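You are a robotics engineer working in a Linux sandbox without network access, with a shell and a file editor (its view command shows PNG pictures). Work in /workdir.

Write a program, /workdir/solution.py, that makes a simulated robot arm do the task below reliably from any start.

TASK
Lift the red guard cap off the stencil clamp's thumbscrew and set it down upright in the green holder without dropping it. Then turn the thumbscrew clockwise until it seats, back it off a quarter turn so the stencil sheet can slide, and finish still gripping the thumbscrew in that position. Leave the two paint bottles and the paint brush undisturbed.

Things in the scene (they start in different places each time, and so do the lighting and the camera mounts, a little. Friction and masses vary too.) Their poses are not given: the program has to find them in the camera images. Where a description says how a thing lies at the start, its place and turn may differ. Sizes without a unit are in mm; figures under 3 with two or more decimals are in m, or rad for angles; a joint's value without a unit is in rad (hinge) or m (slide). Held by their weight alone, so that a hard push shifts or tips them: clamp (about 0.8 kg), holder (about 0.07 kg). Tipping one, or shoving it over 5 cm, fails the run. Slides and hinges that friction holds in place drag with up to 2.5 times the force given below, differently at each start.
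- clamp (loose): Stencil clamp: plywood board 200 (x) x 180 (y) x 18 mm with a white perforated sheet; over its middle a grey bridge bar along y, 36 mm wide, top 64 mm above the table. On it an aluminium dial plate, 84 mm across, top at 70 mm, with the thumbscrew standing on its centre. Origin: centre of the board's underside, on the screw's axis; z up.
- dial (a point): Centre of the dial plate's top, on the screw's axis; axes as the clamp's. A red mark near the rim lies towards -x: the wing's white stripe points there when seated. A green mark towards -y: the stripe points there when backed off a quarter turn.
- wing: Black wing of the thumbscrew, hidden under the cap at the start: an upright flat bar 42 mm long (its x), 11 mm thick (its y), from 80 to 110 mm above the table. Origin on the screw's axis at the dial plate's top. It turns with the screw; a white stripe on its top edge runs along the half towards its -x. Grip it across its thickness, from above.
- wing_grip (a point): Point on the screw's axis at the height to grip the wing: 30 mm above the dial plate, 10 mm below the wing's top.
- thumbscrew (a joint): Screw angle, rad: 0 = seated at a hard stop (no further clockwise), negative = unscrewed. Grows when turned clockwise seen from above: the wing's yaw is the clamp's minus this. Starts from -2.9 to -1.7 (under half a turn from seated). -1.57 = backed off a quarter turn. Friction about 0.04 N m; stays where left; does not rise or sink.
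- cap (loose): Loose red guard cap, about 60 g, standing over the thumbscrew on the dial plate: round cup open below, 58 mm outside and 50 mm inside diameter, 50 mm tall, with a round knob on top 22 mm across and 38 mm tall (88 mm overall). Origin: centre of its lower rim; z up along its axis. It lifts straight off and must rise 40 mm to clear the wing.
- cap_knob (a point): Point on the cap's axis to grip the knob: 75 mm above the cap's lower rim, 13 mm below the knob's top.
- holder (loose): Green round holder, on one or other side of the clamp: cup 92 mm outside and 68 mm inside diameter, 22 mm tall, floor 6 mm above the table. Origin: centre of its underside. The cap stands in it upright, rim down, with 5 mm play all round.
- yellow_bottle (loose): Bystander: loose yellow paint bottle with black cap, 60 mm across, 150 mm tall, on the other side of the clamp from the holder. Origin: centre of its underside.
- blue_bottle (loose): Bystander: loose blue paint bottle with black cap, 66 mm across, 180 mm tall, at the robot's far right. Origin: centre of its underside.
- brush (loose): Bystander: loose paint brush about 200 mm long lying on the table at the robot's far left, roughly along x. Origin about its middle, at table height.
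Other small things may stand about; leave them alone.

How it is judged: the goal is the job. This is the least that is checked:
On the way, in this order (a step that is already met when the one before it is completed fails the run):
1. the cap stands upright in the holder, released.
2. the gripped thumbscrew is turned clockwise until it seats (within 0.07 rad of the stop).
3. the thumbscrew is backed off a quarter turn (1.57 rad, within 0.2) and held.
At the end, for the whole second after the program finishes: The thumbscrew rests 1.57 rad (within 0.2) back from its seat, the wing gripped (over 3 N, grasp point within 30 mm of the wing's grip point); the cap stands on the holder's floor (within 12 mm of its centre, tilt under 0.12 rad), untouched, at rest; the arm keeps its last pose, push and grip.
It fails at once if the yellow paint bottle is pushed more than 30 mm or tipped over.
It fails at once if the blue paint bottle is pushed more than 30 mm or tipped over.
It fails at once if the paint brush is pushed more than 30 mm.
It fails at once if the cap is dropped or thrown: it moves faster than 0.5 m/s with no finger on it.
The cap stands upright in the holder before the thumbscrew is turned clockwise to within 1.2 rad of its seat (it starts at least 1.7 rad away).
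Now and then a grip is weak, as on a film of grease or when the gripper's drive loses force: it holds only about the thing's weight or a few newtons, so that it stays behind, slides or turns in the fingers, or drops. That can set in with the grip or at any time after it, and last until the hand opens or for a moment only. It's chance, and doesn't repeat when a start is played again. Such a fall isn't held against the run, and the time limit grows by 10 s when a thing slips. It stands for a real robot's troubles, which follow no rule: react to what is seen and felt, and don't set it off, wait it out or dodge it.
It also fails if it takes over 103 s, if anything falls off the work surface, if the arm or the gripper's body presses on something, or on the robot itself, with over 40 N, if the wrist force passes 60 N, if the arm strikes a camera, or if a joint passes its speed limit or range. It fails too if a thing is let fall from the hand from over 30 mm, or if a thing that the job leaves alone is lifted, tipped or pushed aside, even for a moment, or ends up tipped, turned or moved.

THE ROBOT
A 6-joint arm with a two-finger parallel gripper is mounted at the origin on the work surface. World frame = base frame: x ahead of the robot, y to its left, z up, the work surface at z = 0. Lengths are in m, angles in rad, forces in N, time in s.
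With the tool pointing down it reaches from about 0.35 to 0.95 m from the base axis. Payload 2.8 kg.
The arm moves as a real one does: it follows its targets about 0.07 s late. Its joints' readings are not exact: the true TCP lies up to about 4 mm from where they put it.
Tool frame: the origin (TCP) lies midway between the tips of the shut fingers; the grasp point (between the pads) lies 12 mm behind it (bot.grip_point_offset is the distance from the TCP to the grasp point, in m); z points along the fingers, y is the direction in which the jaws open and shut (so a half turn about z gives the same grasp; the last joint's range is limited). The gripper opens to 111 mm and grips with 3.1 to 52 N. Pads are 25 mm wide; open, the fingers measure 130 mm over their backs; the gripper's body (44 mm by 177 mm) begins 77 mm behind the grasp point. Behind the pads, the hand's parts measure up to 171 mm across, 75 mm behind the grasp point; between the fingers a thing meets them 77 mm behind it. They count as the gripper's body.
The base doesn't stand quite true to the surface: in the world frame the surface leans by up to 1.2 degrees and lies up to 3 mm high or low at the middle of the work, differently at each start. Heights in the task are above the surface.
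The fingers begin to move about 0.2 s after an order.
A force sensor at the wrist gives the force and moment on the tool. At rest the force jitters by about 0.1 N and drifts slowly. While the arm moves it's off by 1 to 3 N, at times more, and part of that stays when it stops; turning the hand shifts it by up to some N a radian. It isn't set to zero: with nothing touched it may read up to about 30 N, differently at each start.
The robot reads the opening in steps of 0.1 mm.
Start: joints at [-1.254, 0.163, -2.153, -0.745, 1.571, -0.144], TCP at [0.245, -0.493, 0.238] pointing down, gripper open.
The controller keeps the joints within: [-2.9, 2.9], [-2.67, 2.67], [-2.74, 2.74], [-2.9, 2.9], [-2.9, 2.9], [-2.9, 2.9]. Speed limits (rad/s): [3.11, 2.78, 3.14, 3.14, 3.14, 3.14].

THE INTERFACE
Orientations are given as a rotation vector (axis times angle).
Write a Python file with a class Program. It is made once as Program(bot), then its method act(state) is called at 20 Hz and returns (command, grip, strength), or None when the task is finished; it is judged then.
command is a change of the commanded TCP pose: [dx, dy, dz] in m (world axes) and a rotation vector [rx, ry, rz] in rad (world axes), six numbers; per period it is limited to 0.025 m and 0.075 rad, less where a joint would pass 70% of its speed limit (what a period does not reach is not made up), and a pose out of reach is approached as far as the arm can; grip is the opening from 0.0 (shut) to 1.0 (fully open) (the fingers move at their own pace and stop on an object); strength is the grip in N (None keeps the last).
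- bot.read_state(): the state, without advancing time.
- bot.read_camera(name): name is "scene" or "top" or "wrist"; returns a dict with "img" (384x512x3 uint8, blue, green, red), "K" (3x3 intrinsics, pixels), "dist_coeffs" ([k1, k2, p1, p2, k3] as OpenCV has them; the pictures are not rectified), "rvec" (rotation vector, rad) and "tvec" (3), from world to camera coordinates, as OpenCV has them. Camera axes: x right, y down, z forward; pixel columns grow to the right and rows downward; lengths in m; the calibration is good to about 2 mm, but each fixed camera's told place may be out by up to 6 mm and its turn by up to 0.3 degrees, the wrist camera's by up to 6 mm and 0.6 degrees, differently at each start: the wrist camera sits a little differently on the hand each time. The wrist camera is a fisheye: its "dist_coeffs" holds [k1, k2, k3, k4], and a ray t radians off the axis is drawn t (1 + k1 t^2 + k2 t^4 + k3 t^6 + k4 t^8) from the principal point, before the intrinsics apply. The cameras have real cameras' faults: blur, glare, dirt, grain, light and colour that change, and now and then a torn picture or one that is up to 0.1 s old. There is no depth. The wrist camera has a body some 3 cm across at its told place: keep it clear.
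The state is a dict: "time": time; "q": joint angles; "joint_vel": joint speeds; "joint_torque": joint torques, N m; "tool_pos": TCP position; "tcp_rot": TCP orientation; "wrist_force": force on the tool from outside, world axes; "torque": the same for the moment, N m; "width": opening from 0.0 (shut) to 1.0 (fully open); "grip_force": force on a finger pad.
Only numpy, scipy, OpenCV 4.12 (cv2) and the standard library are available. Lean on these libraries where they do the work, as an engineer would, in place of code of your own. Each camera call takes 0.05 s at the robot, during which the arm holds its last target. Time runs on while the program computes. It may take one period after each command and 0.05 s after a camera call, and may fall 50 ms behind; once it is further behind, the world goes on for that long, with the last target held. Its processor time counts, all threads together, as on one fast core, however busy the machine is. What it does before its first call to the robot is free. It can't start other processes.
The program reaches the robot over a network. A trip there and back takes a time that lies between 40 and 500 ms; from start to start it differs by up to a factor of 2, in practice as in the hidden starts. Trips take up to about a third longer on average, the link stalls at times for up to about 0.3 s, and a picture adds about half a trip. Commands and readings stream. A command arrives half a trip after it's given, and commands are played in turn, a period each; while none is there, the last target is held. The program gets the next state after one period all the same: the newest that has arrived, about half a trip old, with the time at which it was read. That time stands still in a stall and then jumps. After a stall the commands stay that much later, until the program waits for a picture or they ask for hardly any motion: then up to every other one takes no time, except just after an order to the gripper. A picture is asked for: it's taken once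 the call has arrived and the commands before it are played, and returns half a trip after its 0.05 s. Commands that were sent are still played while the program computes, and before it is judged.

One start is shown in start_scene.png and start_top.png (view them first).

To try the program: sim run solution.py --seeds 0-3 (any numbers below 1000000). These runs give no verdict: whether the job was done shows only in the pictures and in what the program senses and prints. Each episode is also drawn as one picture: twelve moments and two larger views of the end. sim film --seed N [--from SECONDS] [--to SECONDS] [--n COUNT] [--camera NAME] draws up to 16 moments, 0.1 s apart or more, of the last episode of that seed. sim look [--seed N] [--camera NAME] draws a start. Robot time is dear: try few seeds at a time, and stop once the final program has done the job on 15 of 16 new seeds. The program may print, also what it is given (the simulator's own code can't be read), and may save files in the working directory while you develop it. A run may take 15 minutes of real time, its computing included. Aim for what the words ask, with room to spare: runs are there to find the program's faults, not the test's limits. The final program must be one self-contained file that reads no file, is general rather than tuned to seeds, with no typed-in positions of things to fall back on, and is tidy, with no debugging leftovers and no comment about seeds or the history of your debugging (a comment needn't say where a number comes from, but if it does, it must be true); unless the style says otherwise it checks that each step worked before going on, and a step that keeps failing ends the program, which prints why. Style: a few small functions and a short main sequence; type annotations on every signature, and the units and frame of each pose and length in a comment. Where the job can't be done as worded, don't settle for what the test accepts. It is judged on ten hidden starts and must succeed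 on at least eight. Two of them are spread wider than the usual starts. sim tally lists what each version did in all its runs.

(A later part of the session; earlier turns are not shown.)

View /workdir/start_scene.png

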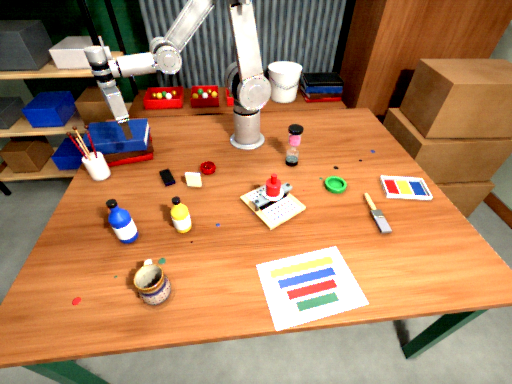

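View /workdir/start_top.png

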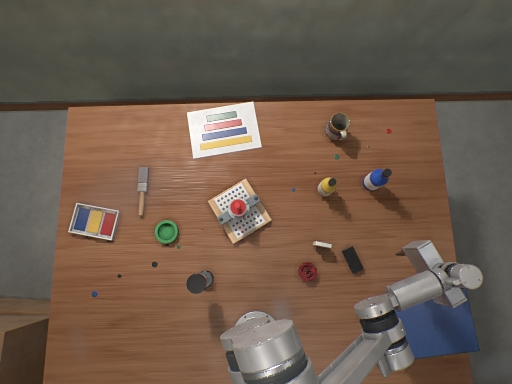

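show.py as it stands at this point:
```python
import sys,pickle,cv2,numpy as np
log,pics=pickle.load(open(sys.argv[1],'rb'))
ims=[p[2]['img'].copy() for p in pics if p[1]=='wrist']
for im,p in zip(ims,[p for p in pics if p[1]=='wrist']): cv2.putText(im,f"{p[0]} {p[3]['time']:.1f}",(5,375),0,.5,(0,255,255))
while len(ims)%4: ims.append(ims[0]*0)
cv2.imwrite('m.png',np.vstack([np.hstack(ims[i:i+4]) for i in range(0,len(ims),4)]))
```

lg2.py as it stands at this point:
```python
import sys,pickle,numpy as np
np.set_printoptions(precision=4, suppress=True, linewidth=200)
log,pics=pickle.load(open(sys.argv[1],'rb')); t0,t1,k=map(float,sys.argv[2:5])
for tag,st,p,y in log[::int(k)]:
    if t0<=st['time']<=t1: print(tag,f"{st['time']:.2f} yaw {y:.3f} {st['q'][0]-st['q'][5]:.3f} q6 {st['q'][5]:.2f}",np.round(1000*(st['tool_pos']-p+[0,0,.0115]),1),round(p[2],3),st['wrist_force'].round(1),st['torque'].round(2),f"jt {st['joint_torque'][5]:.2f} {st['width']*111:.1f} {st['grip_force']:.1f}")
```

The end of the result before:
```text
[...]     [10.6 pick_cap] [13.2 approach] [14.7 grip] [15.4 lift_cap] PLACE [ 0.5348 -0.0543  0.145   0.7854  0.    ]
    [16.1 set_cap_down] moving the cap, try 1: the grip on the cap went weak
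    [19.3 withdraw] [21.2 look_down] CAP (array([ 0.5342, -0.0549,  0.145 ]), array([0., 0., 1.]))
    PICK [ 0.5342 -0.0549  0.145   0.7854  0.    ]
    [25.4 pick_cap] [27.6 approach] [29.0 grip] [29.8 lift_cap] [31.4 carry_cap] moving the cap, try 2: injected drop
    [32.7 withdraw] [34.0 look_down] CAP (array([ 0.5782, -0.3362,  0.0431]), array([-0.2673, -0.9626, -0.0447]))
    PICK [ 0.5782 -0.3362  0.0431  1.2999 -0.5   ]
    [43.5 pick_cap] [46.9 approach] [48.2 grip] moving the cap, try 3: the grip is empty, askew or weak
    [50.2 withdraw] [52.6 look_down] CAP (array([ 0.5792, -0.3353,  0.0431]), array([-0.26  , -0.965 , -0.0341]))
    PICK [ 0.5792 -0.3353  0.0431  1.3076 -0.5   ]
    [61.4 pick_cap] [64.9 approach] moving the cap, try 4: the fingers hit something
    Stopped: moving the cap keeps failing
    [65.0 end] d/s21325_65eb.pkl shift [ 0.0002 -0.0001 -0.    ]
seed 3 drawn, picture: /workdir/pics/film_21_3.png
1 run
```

```bash
cd /workdir; python3 show.py d/s21325_65eb.pkl; python3 lg2.py d/s21325_65eb.pkl 15.2 19.5 4; python3 lg2.py d/s21325_65eb.pkl 46.5 50.5 3; python3 lg2.py d/s21325_65eb.pkl 64 66 2; sim film --seed 3 --from 43 --to 51 --n 8 --camera wrist
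```

View /workdir/m.png

View /workdir/pics/film_21_3.png

```text
grip 15.22 yaw 0.785 0.786 q6 -1.04 [0.1 0.  0.2] 0.145 [ 2.8 -0.3  0.1] [-0.01 -0.04 -0.02] jt 0.39 42.4 0.0
lift_cap 15.43 yaw 0.785 0.786 q6 -1.04 [ 0.1  0.  -0.1] 0.145 [ 2.9 -0.2  0.8] [-0.04 -0.08 -0.01] jt 0.36 21.8 10.0
lift_cap 15.63 yaw 0.785 0.786 q6 -1.04 [ 0.1  0.  -4.5] 0.15 [ 3.  -0.4  0.4] [-0.04 -0.09 -0.02] jt 0.29 21.9 3.8
lift_cap 15.81 yaw 0.785 0.786 q6 -1.04 [ 0.1  0.  -4.5] 0.15 [ 3.  -0.4 -0.6] [-0.04 -0.08 -0.02] jt 0.26 21.9 3.3
lift_cap 16.02 yaw 0.785 0.786 q6 -1.04 [-0.4  0.2  0.4] 0.15 [ 3.1 -1.  -0.3] [-0.   -0.03 -0.01] jt 0.07 21.9 3.3
set_cap_down 16.23 yaw 0.785 0.786 q6 -1.04 [-0.9  0.3  0.4] 0.15 [ 3.4 -0.6  0.5] [-0.02 -0.07 -0.01] jt 0.12 21.9 3.3
set_cap_down 16.36 yaw 0.785 0.786 q6 -1.04 [-1.1  0.3  1.6] 0.148 [ 3.3 -0.7  0.5] [-0.02 -0.08 -0.02] jt 0.08 21.9 3.3
set_cap_down 16.63 yaw 0.785 0.785 q6 -1.04 [-0.2 -0.7  3.6] 0.147 [ 3.1 -0.3 -0.3] [ 0.01 -0.02 -0.02] jt 0.11 21.9 3.3
set_cap_down 16.83 yaw 0.785 0.785 q6 -1.04 [-0.3 -0.6  4.6] 0.146 [3.4 0.2 0. ] [-0.   -0.03 -0.01] jt 0.01 21.9 3.3
set_cap_down 17.02 yaw 0.785 0.785 q6 -1.04 [ 0.  -0.7  3.7] 0.144 [ 3.4 -0.3  0.6] [ 0.01 -0.02 -0.02] jt 0.09 21.9 3.3
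set_cap_down 17.23 yaw 0.785 0.785 q6 -1.04 [ 0.8 -0.9  3.6] 0.143 [ 3.6 -0.1  0.6] [ 0.02 -0.02 -0.02] jt 0.01 21.9 3.3
set_cap_down 17.43 yaw 0.785 0.785 q6 -1.04 [ 1.4 -1.1  4.1] 0.141 [ 2.9 -0.1  0.6] [ 0.02 -0.02 -0.02] jt -0.05 21.9 3.3
set_cap_down 17.63 yaw 0.785 0.785 q6 -1.04 [ 1.9 -1.2  4.4] 0.14 [ 3.3 -0.3  0.5] [ 0.02 -0.02 -0.02] jt -0.12 21.9 3.3
set_cap_down 17.82 yaw 0.785 0.785 q6 -1.04 [ 0.9 -1.   3.8] 0.139 [3.3 0.1 0.2] [-0.05 -0.11 -0.01] jt -0.12 21.9 3.3
set_cap_down 18.02 yaw 0.785 0.785 q6 -1.04 [ 0.4 -0.8  3.4] 0.137 [ 3.5 -0.8  0.7] [-0.06 -0.1  -0.03] jt -0.20 21.9 3.3
set_cap_down 18.23 yaw 0.785 0.785 q6 -1.04 [ 0.2 -0.8  3.3] 0.136 [ 4.  -1.   0.8] [-0.07 -0.11 -0.03] jt -0.12 21.9 3.3
set_cap_down 18.43 yaw 0.785 0.785 q6 -1.04 [ 0.1 -0.8  3.2] 0.134 [ 3.8 -0.8  0.8] [-0.06 -0.12 -0.03] jt -0.22 21.9 3.3
set_cap_down 18.62 yaw 0.785 0.785 q6 -1.04 [ 0.1 -0.9  3.3] 0.133 [ 3.9 -0.4  0.5] [-0.04 -0.1  -0.02] jt -0.30 21.9 3.3
set_cap_down 18.81 yaw 0.785 0.785 q6 -1.04 [ 0.1 -0.9  3.4] 0.132 [ 3.6 -0.4  0.3] [-0.05 -0.09 -0.02] jt -0.39 21.9 3.3
set_cap_down 19.00 yaw 0.785 0.785 q6 -1.04 [ 0.1 -0.9  3.4] 0.13 [ 3.5 -0.5  0.5] [-0.05 -0.1  -0.02] jt -0.28 21.9 3.3
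set_cap_down 19.23 yaw 0.785 0.785 q6 -1.04 [ 0.1 -0.9 -0.7] 0.133 [ 3.3 -0.9  0.6] [-0.06 -0.1  -0.03] jt -0.48 21.9 3.3
withdraw 19.40 yaw 0.785 0.785 q6 -1.04 [ 0.1 -0.9 -1.8] 0.133 [ 3.3 -0.8  1.8] [-0.03 -0.09 -0.03] jt -0.42 21.9 4.0
pick_cap 46.60 yaw 1.300 1.360 q6 -2.17 [  2.9   3.7 104.2] 0.093 [ 3.3 -1.  -0.4] [-0.3   0.06 -0.06] jt -0.76 50.0 0.0
pick_cap 46.77 yaw 1.300 1.360 q6 -2.17 [ 2.8  3.8 71.8] 0.079 [ 2.7 -0.   1.5] [-0.32  0.07 -0.06] jt -0.75 50.0 0.0
approach 46.94 yaw 1.300 1.360 q6 -2.17 [ 2.4  3.7 34.4] 0.077 [4.3 1.3 1.6] [-0.07 -0.13 -0.04] jt -0.59 50.0 0.0
approach 47.11 yaw 1.300 1.360 q6 -2.17 [ 1.5  2.  13.2] 0.073 [ 3.1 -1.2 -0.5] [-0.31  0.03 -0.04] jt -0.48 50.0 0.0
approach 47.24 yaw 1.300 1.360 q6 -2.17 [ 0.1 -1.2 13.4] 0.066 [ 3.2 -0.3 -0.2] [-0.31  0.05 -0.03] jt -0.29 50.0 0.0
approach 47.40 yaw 1.300 1.361 q6 -2.17 [-0.5 -5.7 21.7] 0.058 [ 3.1 -0.1  0.8] [-0.28  0.04 -0.03] jt 0.79 50.0 0.0
approach 47.56 yaw 1.300 1.360 q6 -2.16 [-0.5 -6.4 24. ] 0.05 [ 3.6 -1.2  0.1] [-0.28  0.02 -0.02] jt 0.71 50.0 0.0
approach 47.70 yaw 1.300 1.360 q6 -2.16 [-0.9 -4.4 19.7] 0.045 [3.8 0.3 1. ] [-0.29  0.02 -0.03] jt 0.84 50.0 0.0
approach 47.86 yaw 1.300 1.359 q6 -2.15 [-0.1 -0.6 12.3] 0.043 [ 3.5 -0.1  0.9] [-0.31  0.04 -0.03] jt 0.71 50.0 0.0
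approach 48.01 yaw 1.300 1.359 q6 -2.15 [0.8 3.  5.6] 0.043 [ 3.3 -0.2 -0.1] [-0.31  0.03 -0.04] jt 0.70 50.0 0.0
approach 48.15 yaw 1.300 1.358 q6 -2.14 [1.4 4.9 2.1] 0.043 [ 3.2 -0.2  0.7] [-0.31  0.03 -0.03] jt 0.80 50.0 0.0
grip 48.31 yaw 1.300 1.358 q6 -2.14 [1.5 5.1 1.6] 0.043 [ 3.6 -0.4  0.2] [-0.32  0.04 -0.04] jt 0.68 50.0 0.0
grip 48.41 yaw 1.300 1.358 q6 -2.14 [1.5 5.1 1.6] 0.043 [ 3.6 -0.4  0.4] [-0.3   0.04 -0.04] jt 0.81 50.0 0.0
grip 48.59 yaw 1.300 1.358 q6 -2.14 [1.5 5.1 1.6] 0.043 [ 3.7 -0.4  0.3] [-0.31  0.04 -0.04] jt 0.82 50.0 0.0
grip 48.76 yaw 1.300 1.358 q6 -2.14 [1.5 5.1 1.6] 0.043 [ 3.6 -0.2  0.3] [-0.31  0.04 -0.03] jt 0.72 39.5 0.0
grip 48.91 yaw 1.300 1.358 q6 -2.14 [1.5 5.1 1.6] 0.043 [ 3.7 -0.3  0.4] [-0.3   0.05 -0.03] jt 0.72 21.5 0.0
grip 49.05 yaw 1.300 1.358 q6 -2.14 [1.5 5.1 1.6] 0.043 [ 3.1 -0.5  0.5] [-0.33  0.14  0.02] jt 0.76 4.3 0.3
grip 49.20 yaw 1.300 1.358 q6 -2.14 [1.5 5.1 1.6] 0.043 [ 3.3 -0.6  0.9] [-0.26  0.12  0.01] jt 0.83 0.4 0.3
grip 49.36 yaw 1.300 1.358 q6 -2.14 [1.5 5.1 1.6] 0.043 [ 3.1 -0.4  0.9] [-0.28  0.12  0.01] jt 0.77 0.4 0.3
grip 49.47 yaw 1.300 1.358 q6 -2.14 [1.5 5.1 1.6] 0.043 [ 3.3 -0.4  0.9] [-0.27  0.11  0.01] jt 0.70 0.4 0.3
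grip 49.64 yaw 1.300 1.358 q6 -2.14 [1.5 5.1 1.6] 0.043 [ 3.3 -0.5  0.9] [-0.26  0.12  0.01] jt 0.82 0.4 0.3
grip 49.77 yaw 1.300 1.358 q6 -2.14 [1.5 5.1 1.6] 0.043 [ 3.1 -0.7  0.9] [-0.28  0.13  0.01] jt 0.86 0.4 0.3
grip 49.92 yaw 1.300 1.358 q6 -2.14 [1.6 5.2 1.7] 0.043 [ 3.3 -0.6  0.8] [-0.3   0.12  0.  ] jt 0.71 0.4 0.2
grip 50.11 yaw 1.300 1.358 q6 -2.14 [1.6 5.2 1.7] 0.043 [ 3.2 -0.7  0.6] [-0.29  0.11 -0.  ] jt 0.75 0.4 0.2
withdraw 50.22 yaw 1.300 1.358 q6 -2.14 [1.6 5.2 1.7] 0.043 [ 3.4 -0.7  0.6] [-0.3   0.12  0.01] jt 0.73 0.4 0.2
withdraw 50.39 yaw 1.300 1.358 q6 -2.14 [1.6 5.2 1.7] 0.043 [ 3.3 -0.6  0.6] [-0.29  0.1   0.01] jt 0.80 0.4 0.2
pick_cap 64.00 yaw 1.308 1.346 q6 -2.15 [ 1.   3.4 29.3] 0.238 [ 3.3 -1.1  0.2] [-0.31  0.06 -0.04] jt -0.55 50.0 0.0
pick_cap 64.09 yaw 1.308 1.364 q6 -2.17 [ 0.8  4.2 48.1] 0.218 [ 4.  -1.2  0.3] [-0.3   0.06 -0.06] jt -0.58 50.0 0.0
pick_cap 64.17 yaw 1.308 1.366 q6 -2.17 [ 0.9  4.4 69.9] 0.195 [ 4.8 -1.3  0.5] [-0.31  0.06 -0.06] jt -0.64 50.0 0.0
pick_cap 64.25 yaw 1.308 1.367 q6 -2.17 [ 1.7  3.8 91.5] 0.169 [ 3.9 -0.9  0.6] [-0.29  0.05 -0.05] jt -0.76 50.0 0.0
pick_cap 64.40 yaw 1.308 1.367 q6 -2.17 [ 2.4  3.1 95. ] 0.143 [ 4.  -2.   1.5] [-0.29  0.05 -0.06] jt -0.76 50.0 0.0
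pick_cap 64.50 yaw 1.308 1.367 q6 -2.17 [ 2.4  3.2 97.1] 0.12 [ 3.8 -0.8  0.1] [-0.3   0.06 -0.05] jt -0.69 50.0 0.0
pick_cap 64.61 yaw 1.308 1.367 q6 -2.17 [ 2.5  3.1 89.9] 0.1 [ 3.6 -0.7  0.4] [-0.32  0.05 -0.06] jt -0.75 50.0 0.0
pick_cap 64.67 yaw 1.308 1.367 q6 -2.17 [ 2.5  3.1 88.6] 0.086 [ 3.3 -0.6  0.1] [-0.31  0.06 -0.04] jt -0.67 50.0 0.0
pick_cap 64.80 yaw 1.308 1.367 q6 -2.17 [ 2.3  3.3 61.1] 0.079 [ 2.2 -1.1 -1.6] [-0.33  0.06 -0.05] jt -0.74 50.0 0.0
approach 64.90 yaw 1.308 1.367 q6 -2.17 [ 2.   3.4 38.8] 0.078 [ 3.9 -0.7  0.8] [-0.32  0.06 -0.05] jt -0.77 50.0 0.0
picture: /workdir/pics/part_0_3.png
```

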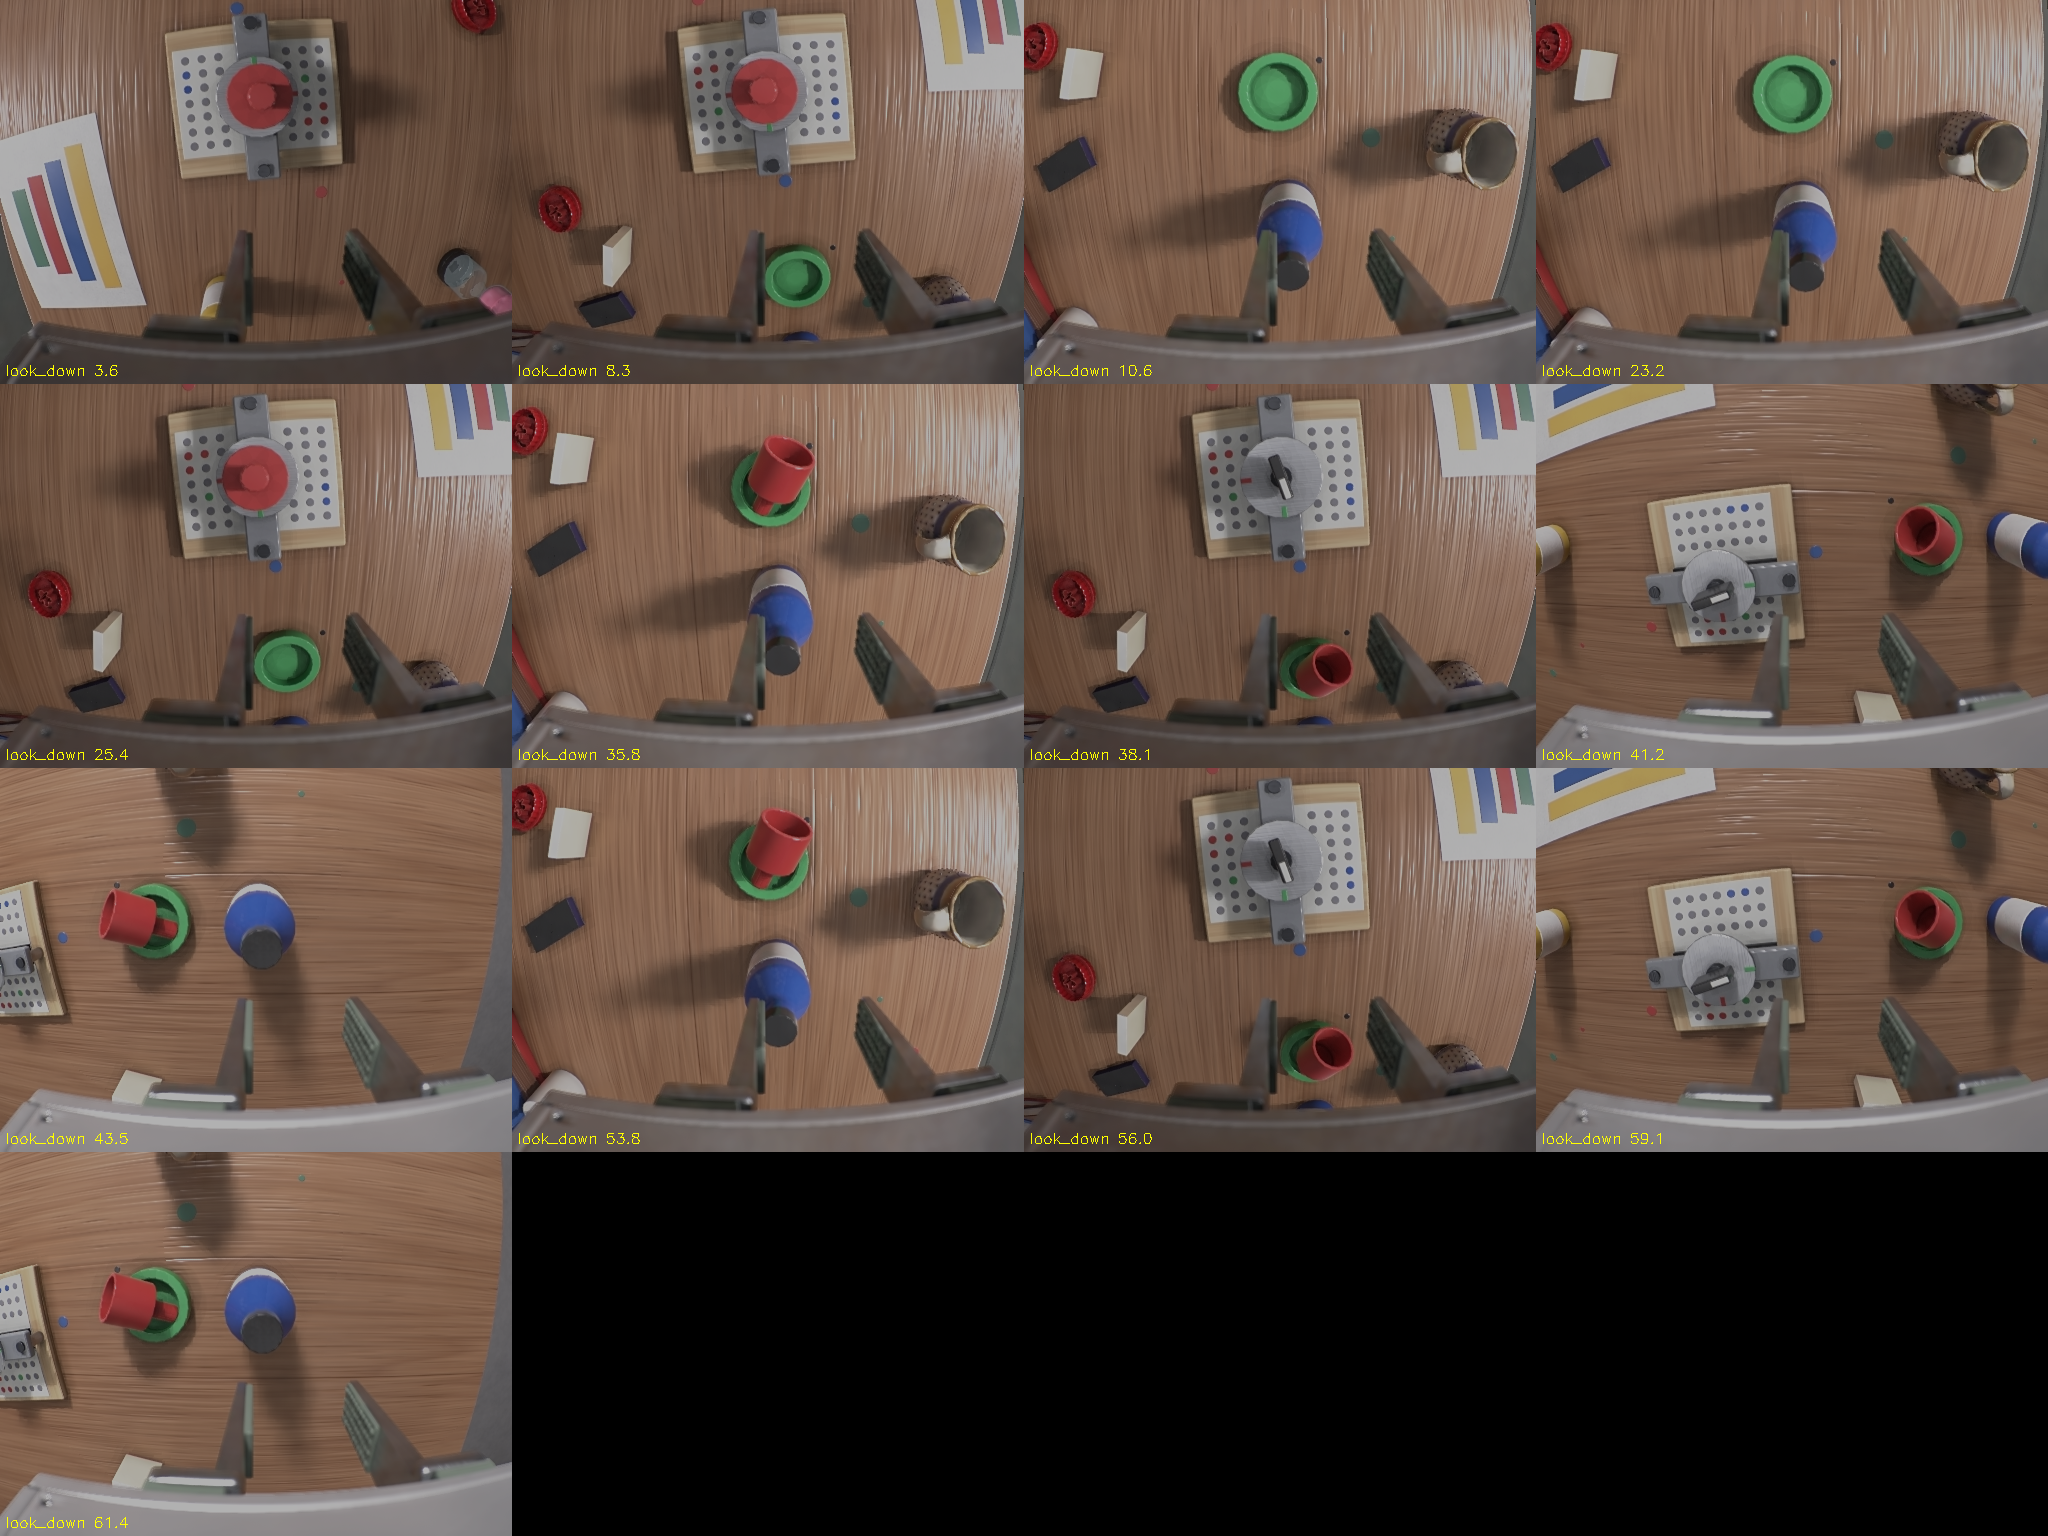

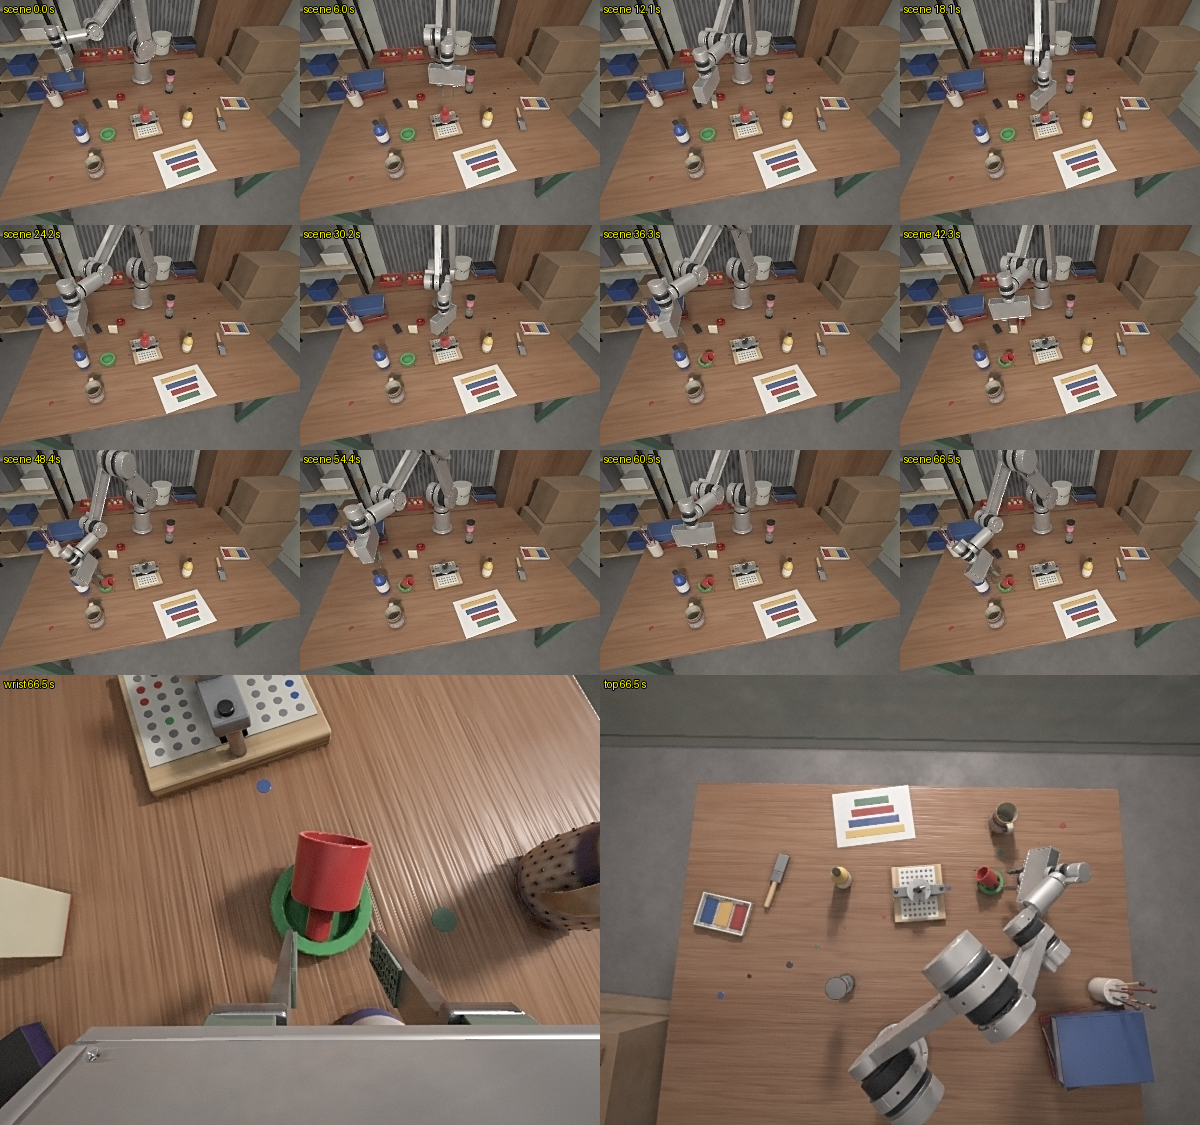

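```bash
cd /workdir; cat > t10.py <<'E'
import glob,pickle,numpy as np
from scipy.ndimage import median_filter
np.set_printoptions(precision=1, suppress=True, linewidth=200)
n=0
for f in sorted(glob.glob('d/s2*')):
    log,pics=pickle.load(open(f,'rb')); F=np.array([st['wrist_force'] for t,st,p,y in log]); D=F-median_filter(F,(15,1))
    for i in range(5,len(log)-5):
        if log[i][0] in('look_down','pick_cap','approach','carry_cap','lift_cap','set_screw','set_cap_down','place_cap') and log[i][1]['tool_pos'][2]>.095:
            n+=1
            if abs(D[i,2])>3.2 or np.linalg.norm(D[i])>6: print(f[-8:],log[i][0],round(log[i][1]['time'],2),D[i],D[i-2:i+4,2],np.abs(log[i][1]['joint_vel']).max().round(2))
print(n)
log,pics=pickle.load(open('d/s21325_65eb.pkl','rb'))
for t,st,p,y in log[-6:]: print(t,st['time'],st['wrist_force'])
E
python3 t10.py; sim film --seed 3 --from 31.6 --to 33.5 --n 8
```

View /workdir/pics/part_0_3.png

```text
53c2.pkl look_down 26.67 [1.5 0.5 3.9] [ 0.2  1.7  3.9  3.3 -1.8 -2. ] 0.48
53c2.pkl look_down 26.72 [0.4 0.1 3.3] [ 1.7  3.9  3.3 -1.8 -2.  -1.2] 0.21
6e33.pkl look_down 1.89 [ 1.2 -0.2 -3.6] [ 0.   0.  -3.6 -0.8 -0.2  0.7] 0.99
6902.pkl look_down 2.56 [-0.3 -1.8  3.9] [ 1.   3.   3.9  0.5 -2.7 -0.1] 1.38
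80a0.pkl look_down 2.51 [ 0.4 -1.4  3.4] [-1.4 -1.2  3.4  2.4  2.1  1.2] 0.6
2f76.pkl look_down 40.85 [ 0.1 -0.8  3.3] [-0.1  0.4  3.3  2.3 -0.1 -1.3] 0.45
895a.pkl look_down 29.41 [0.  0.1 3.2] [ 0.   2.2  3.2  2.8 -0.3  0. ] 0.19
65eb.pkl look_down 2.42 [-1.5 -1.2  3.3] [-0.6  0.2  3.3  0.4  0.7 -0.9] 1.37
9432
pick_cap 64.6667 [ 3.3 -0.6  0.1]
pick_cap 64.7583 [ 1.7 -0.8 -0.8]
pick_cap 64.8 [ 2.2 -1.1 -1.6]
pick_cap 64.85 [ 2.  -1.6 -0.1]
approach 64.9 [ 3.9 -0.7  0.8]
end 64.95 [-3.8  1.2 12.3]
picture: /workdir/pics/part_1_3.png
```

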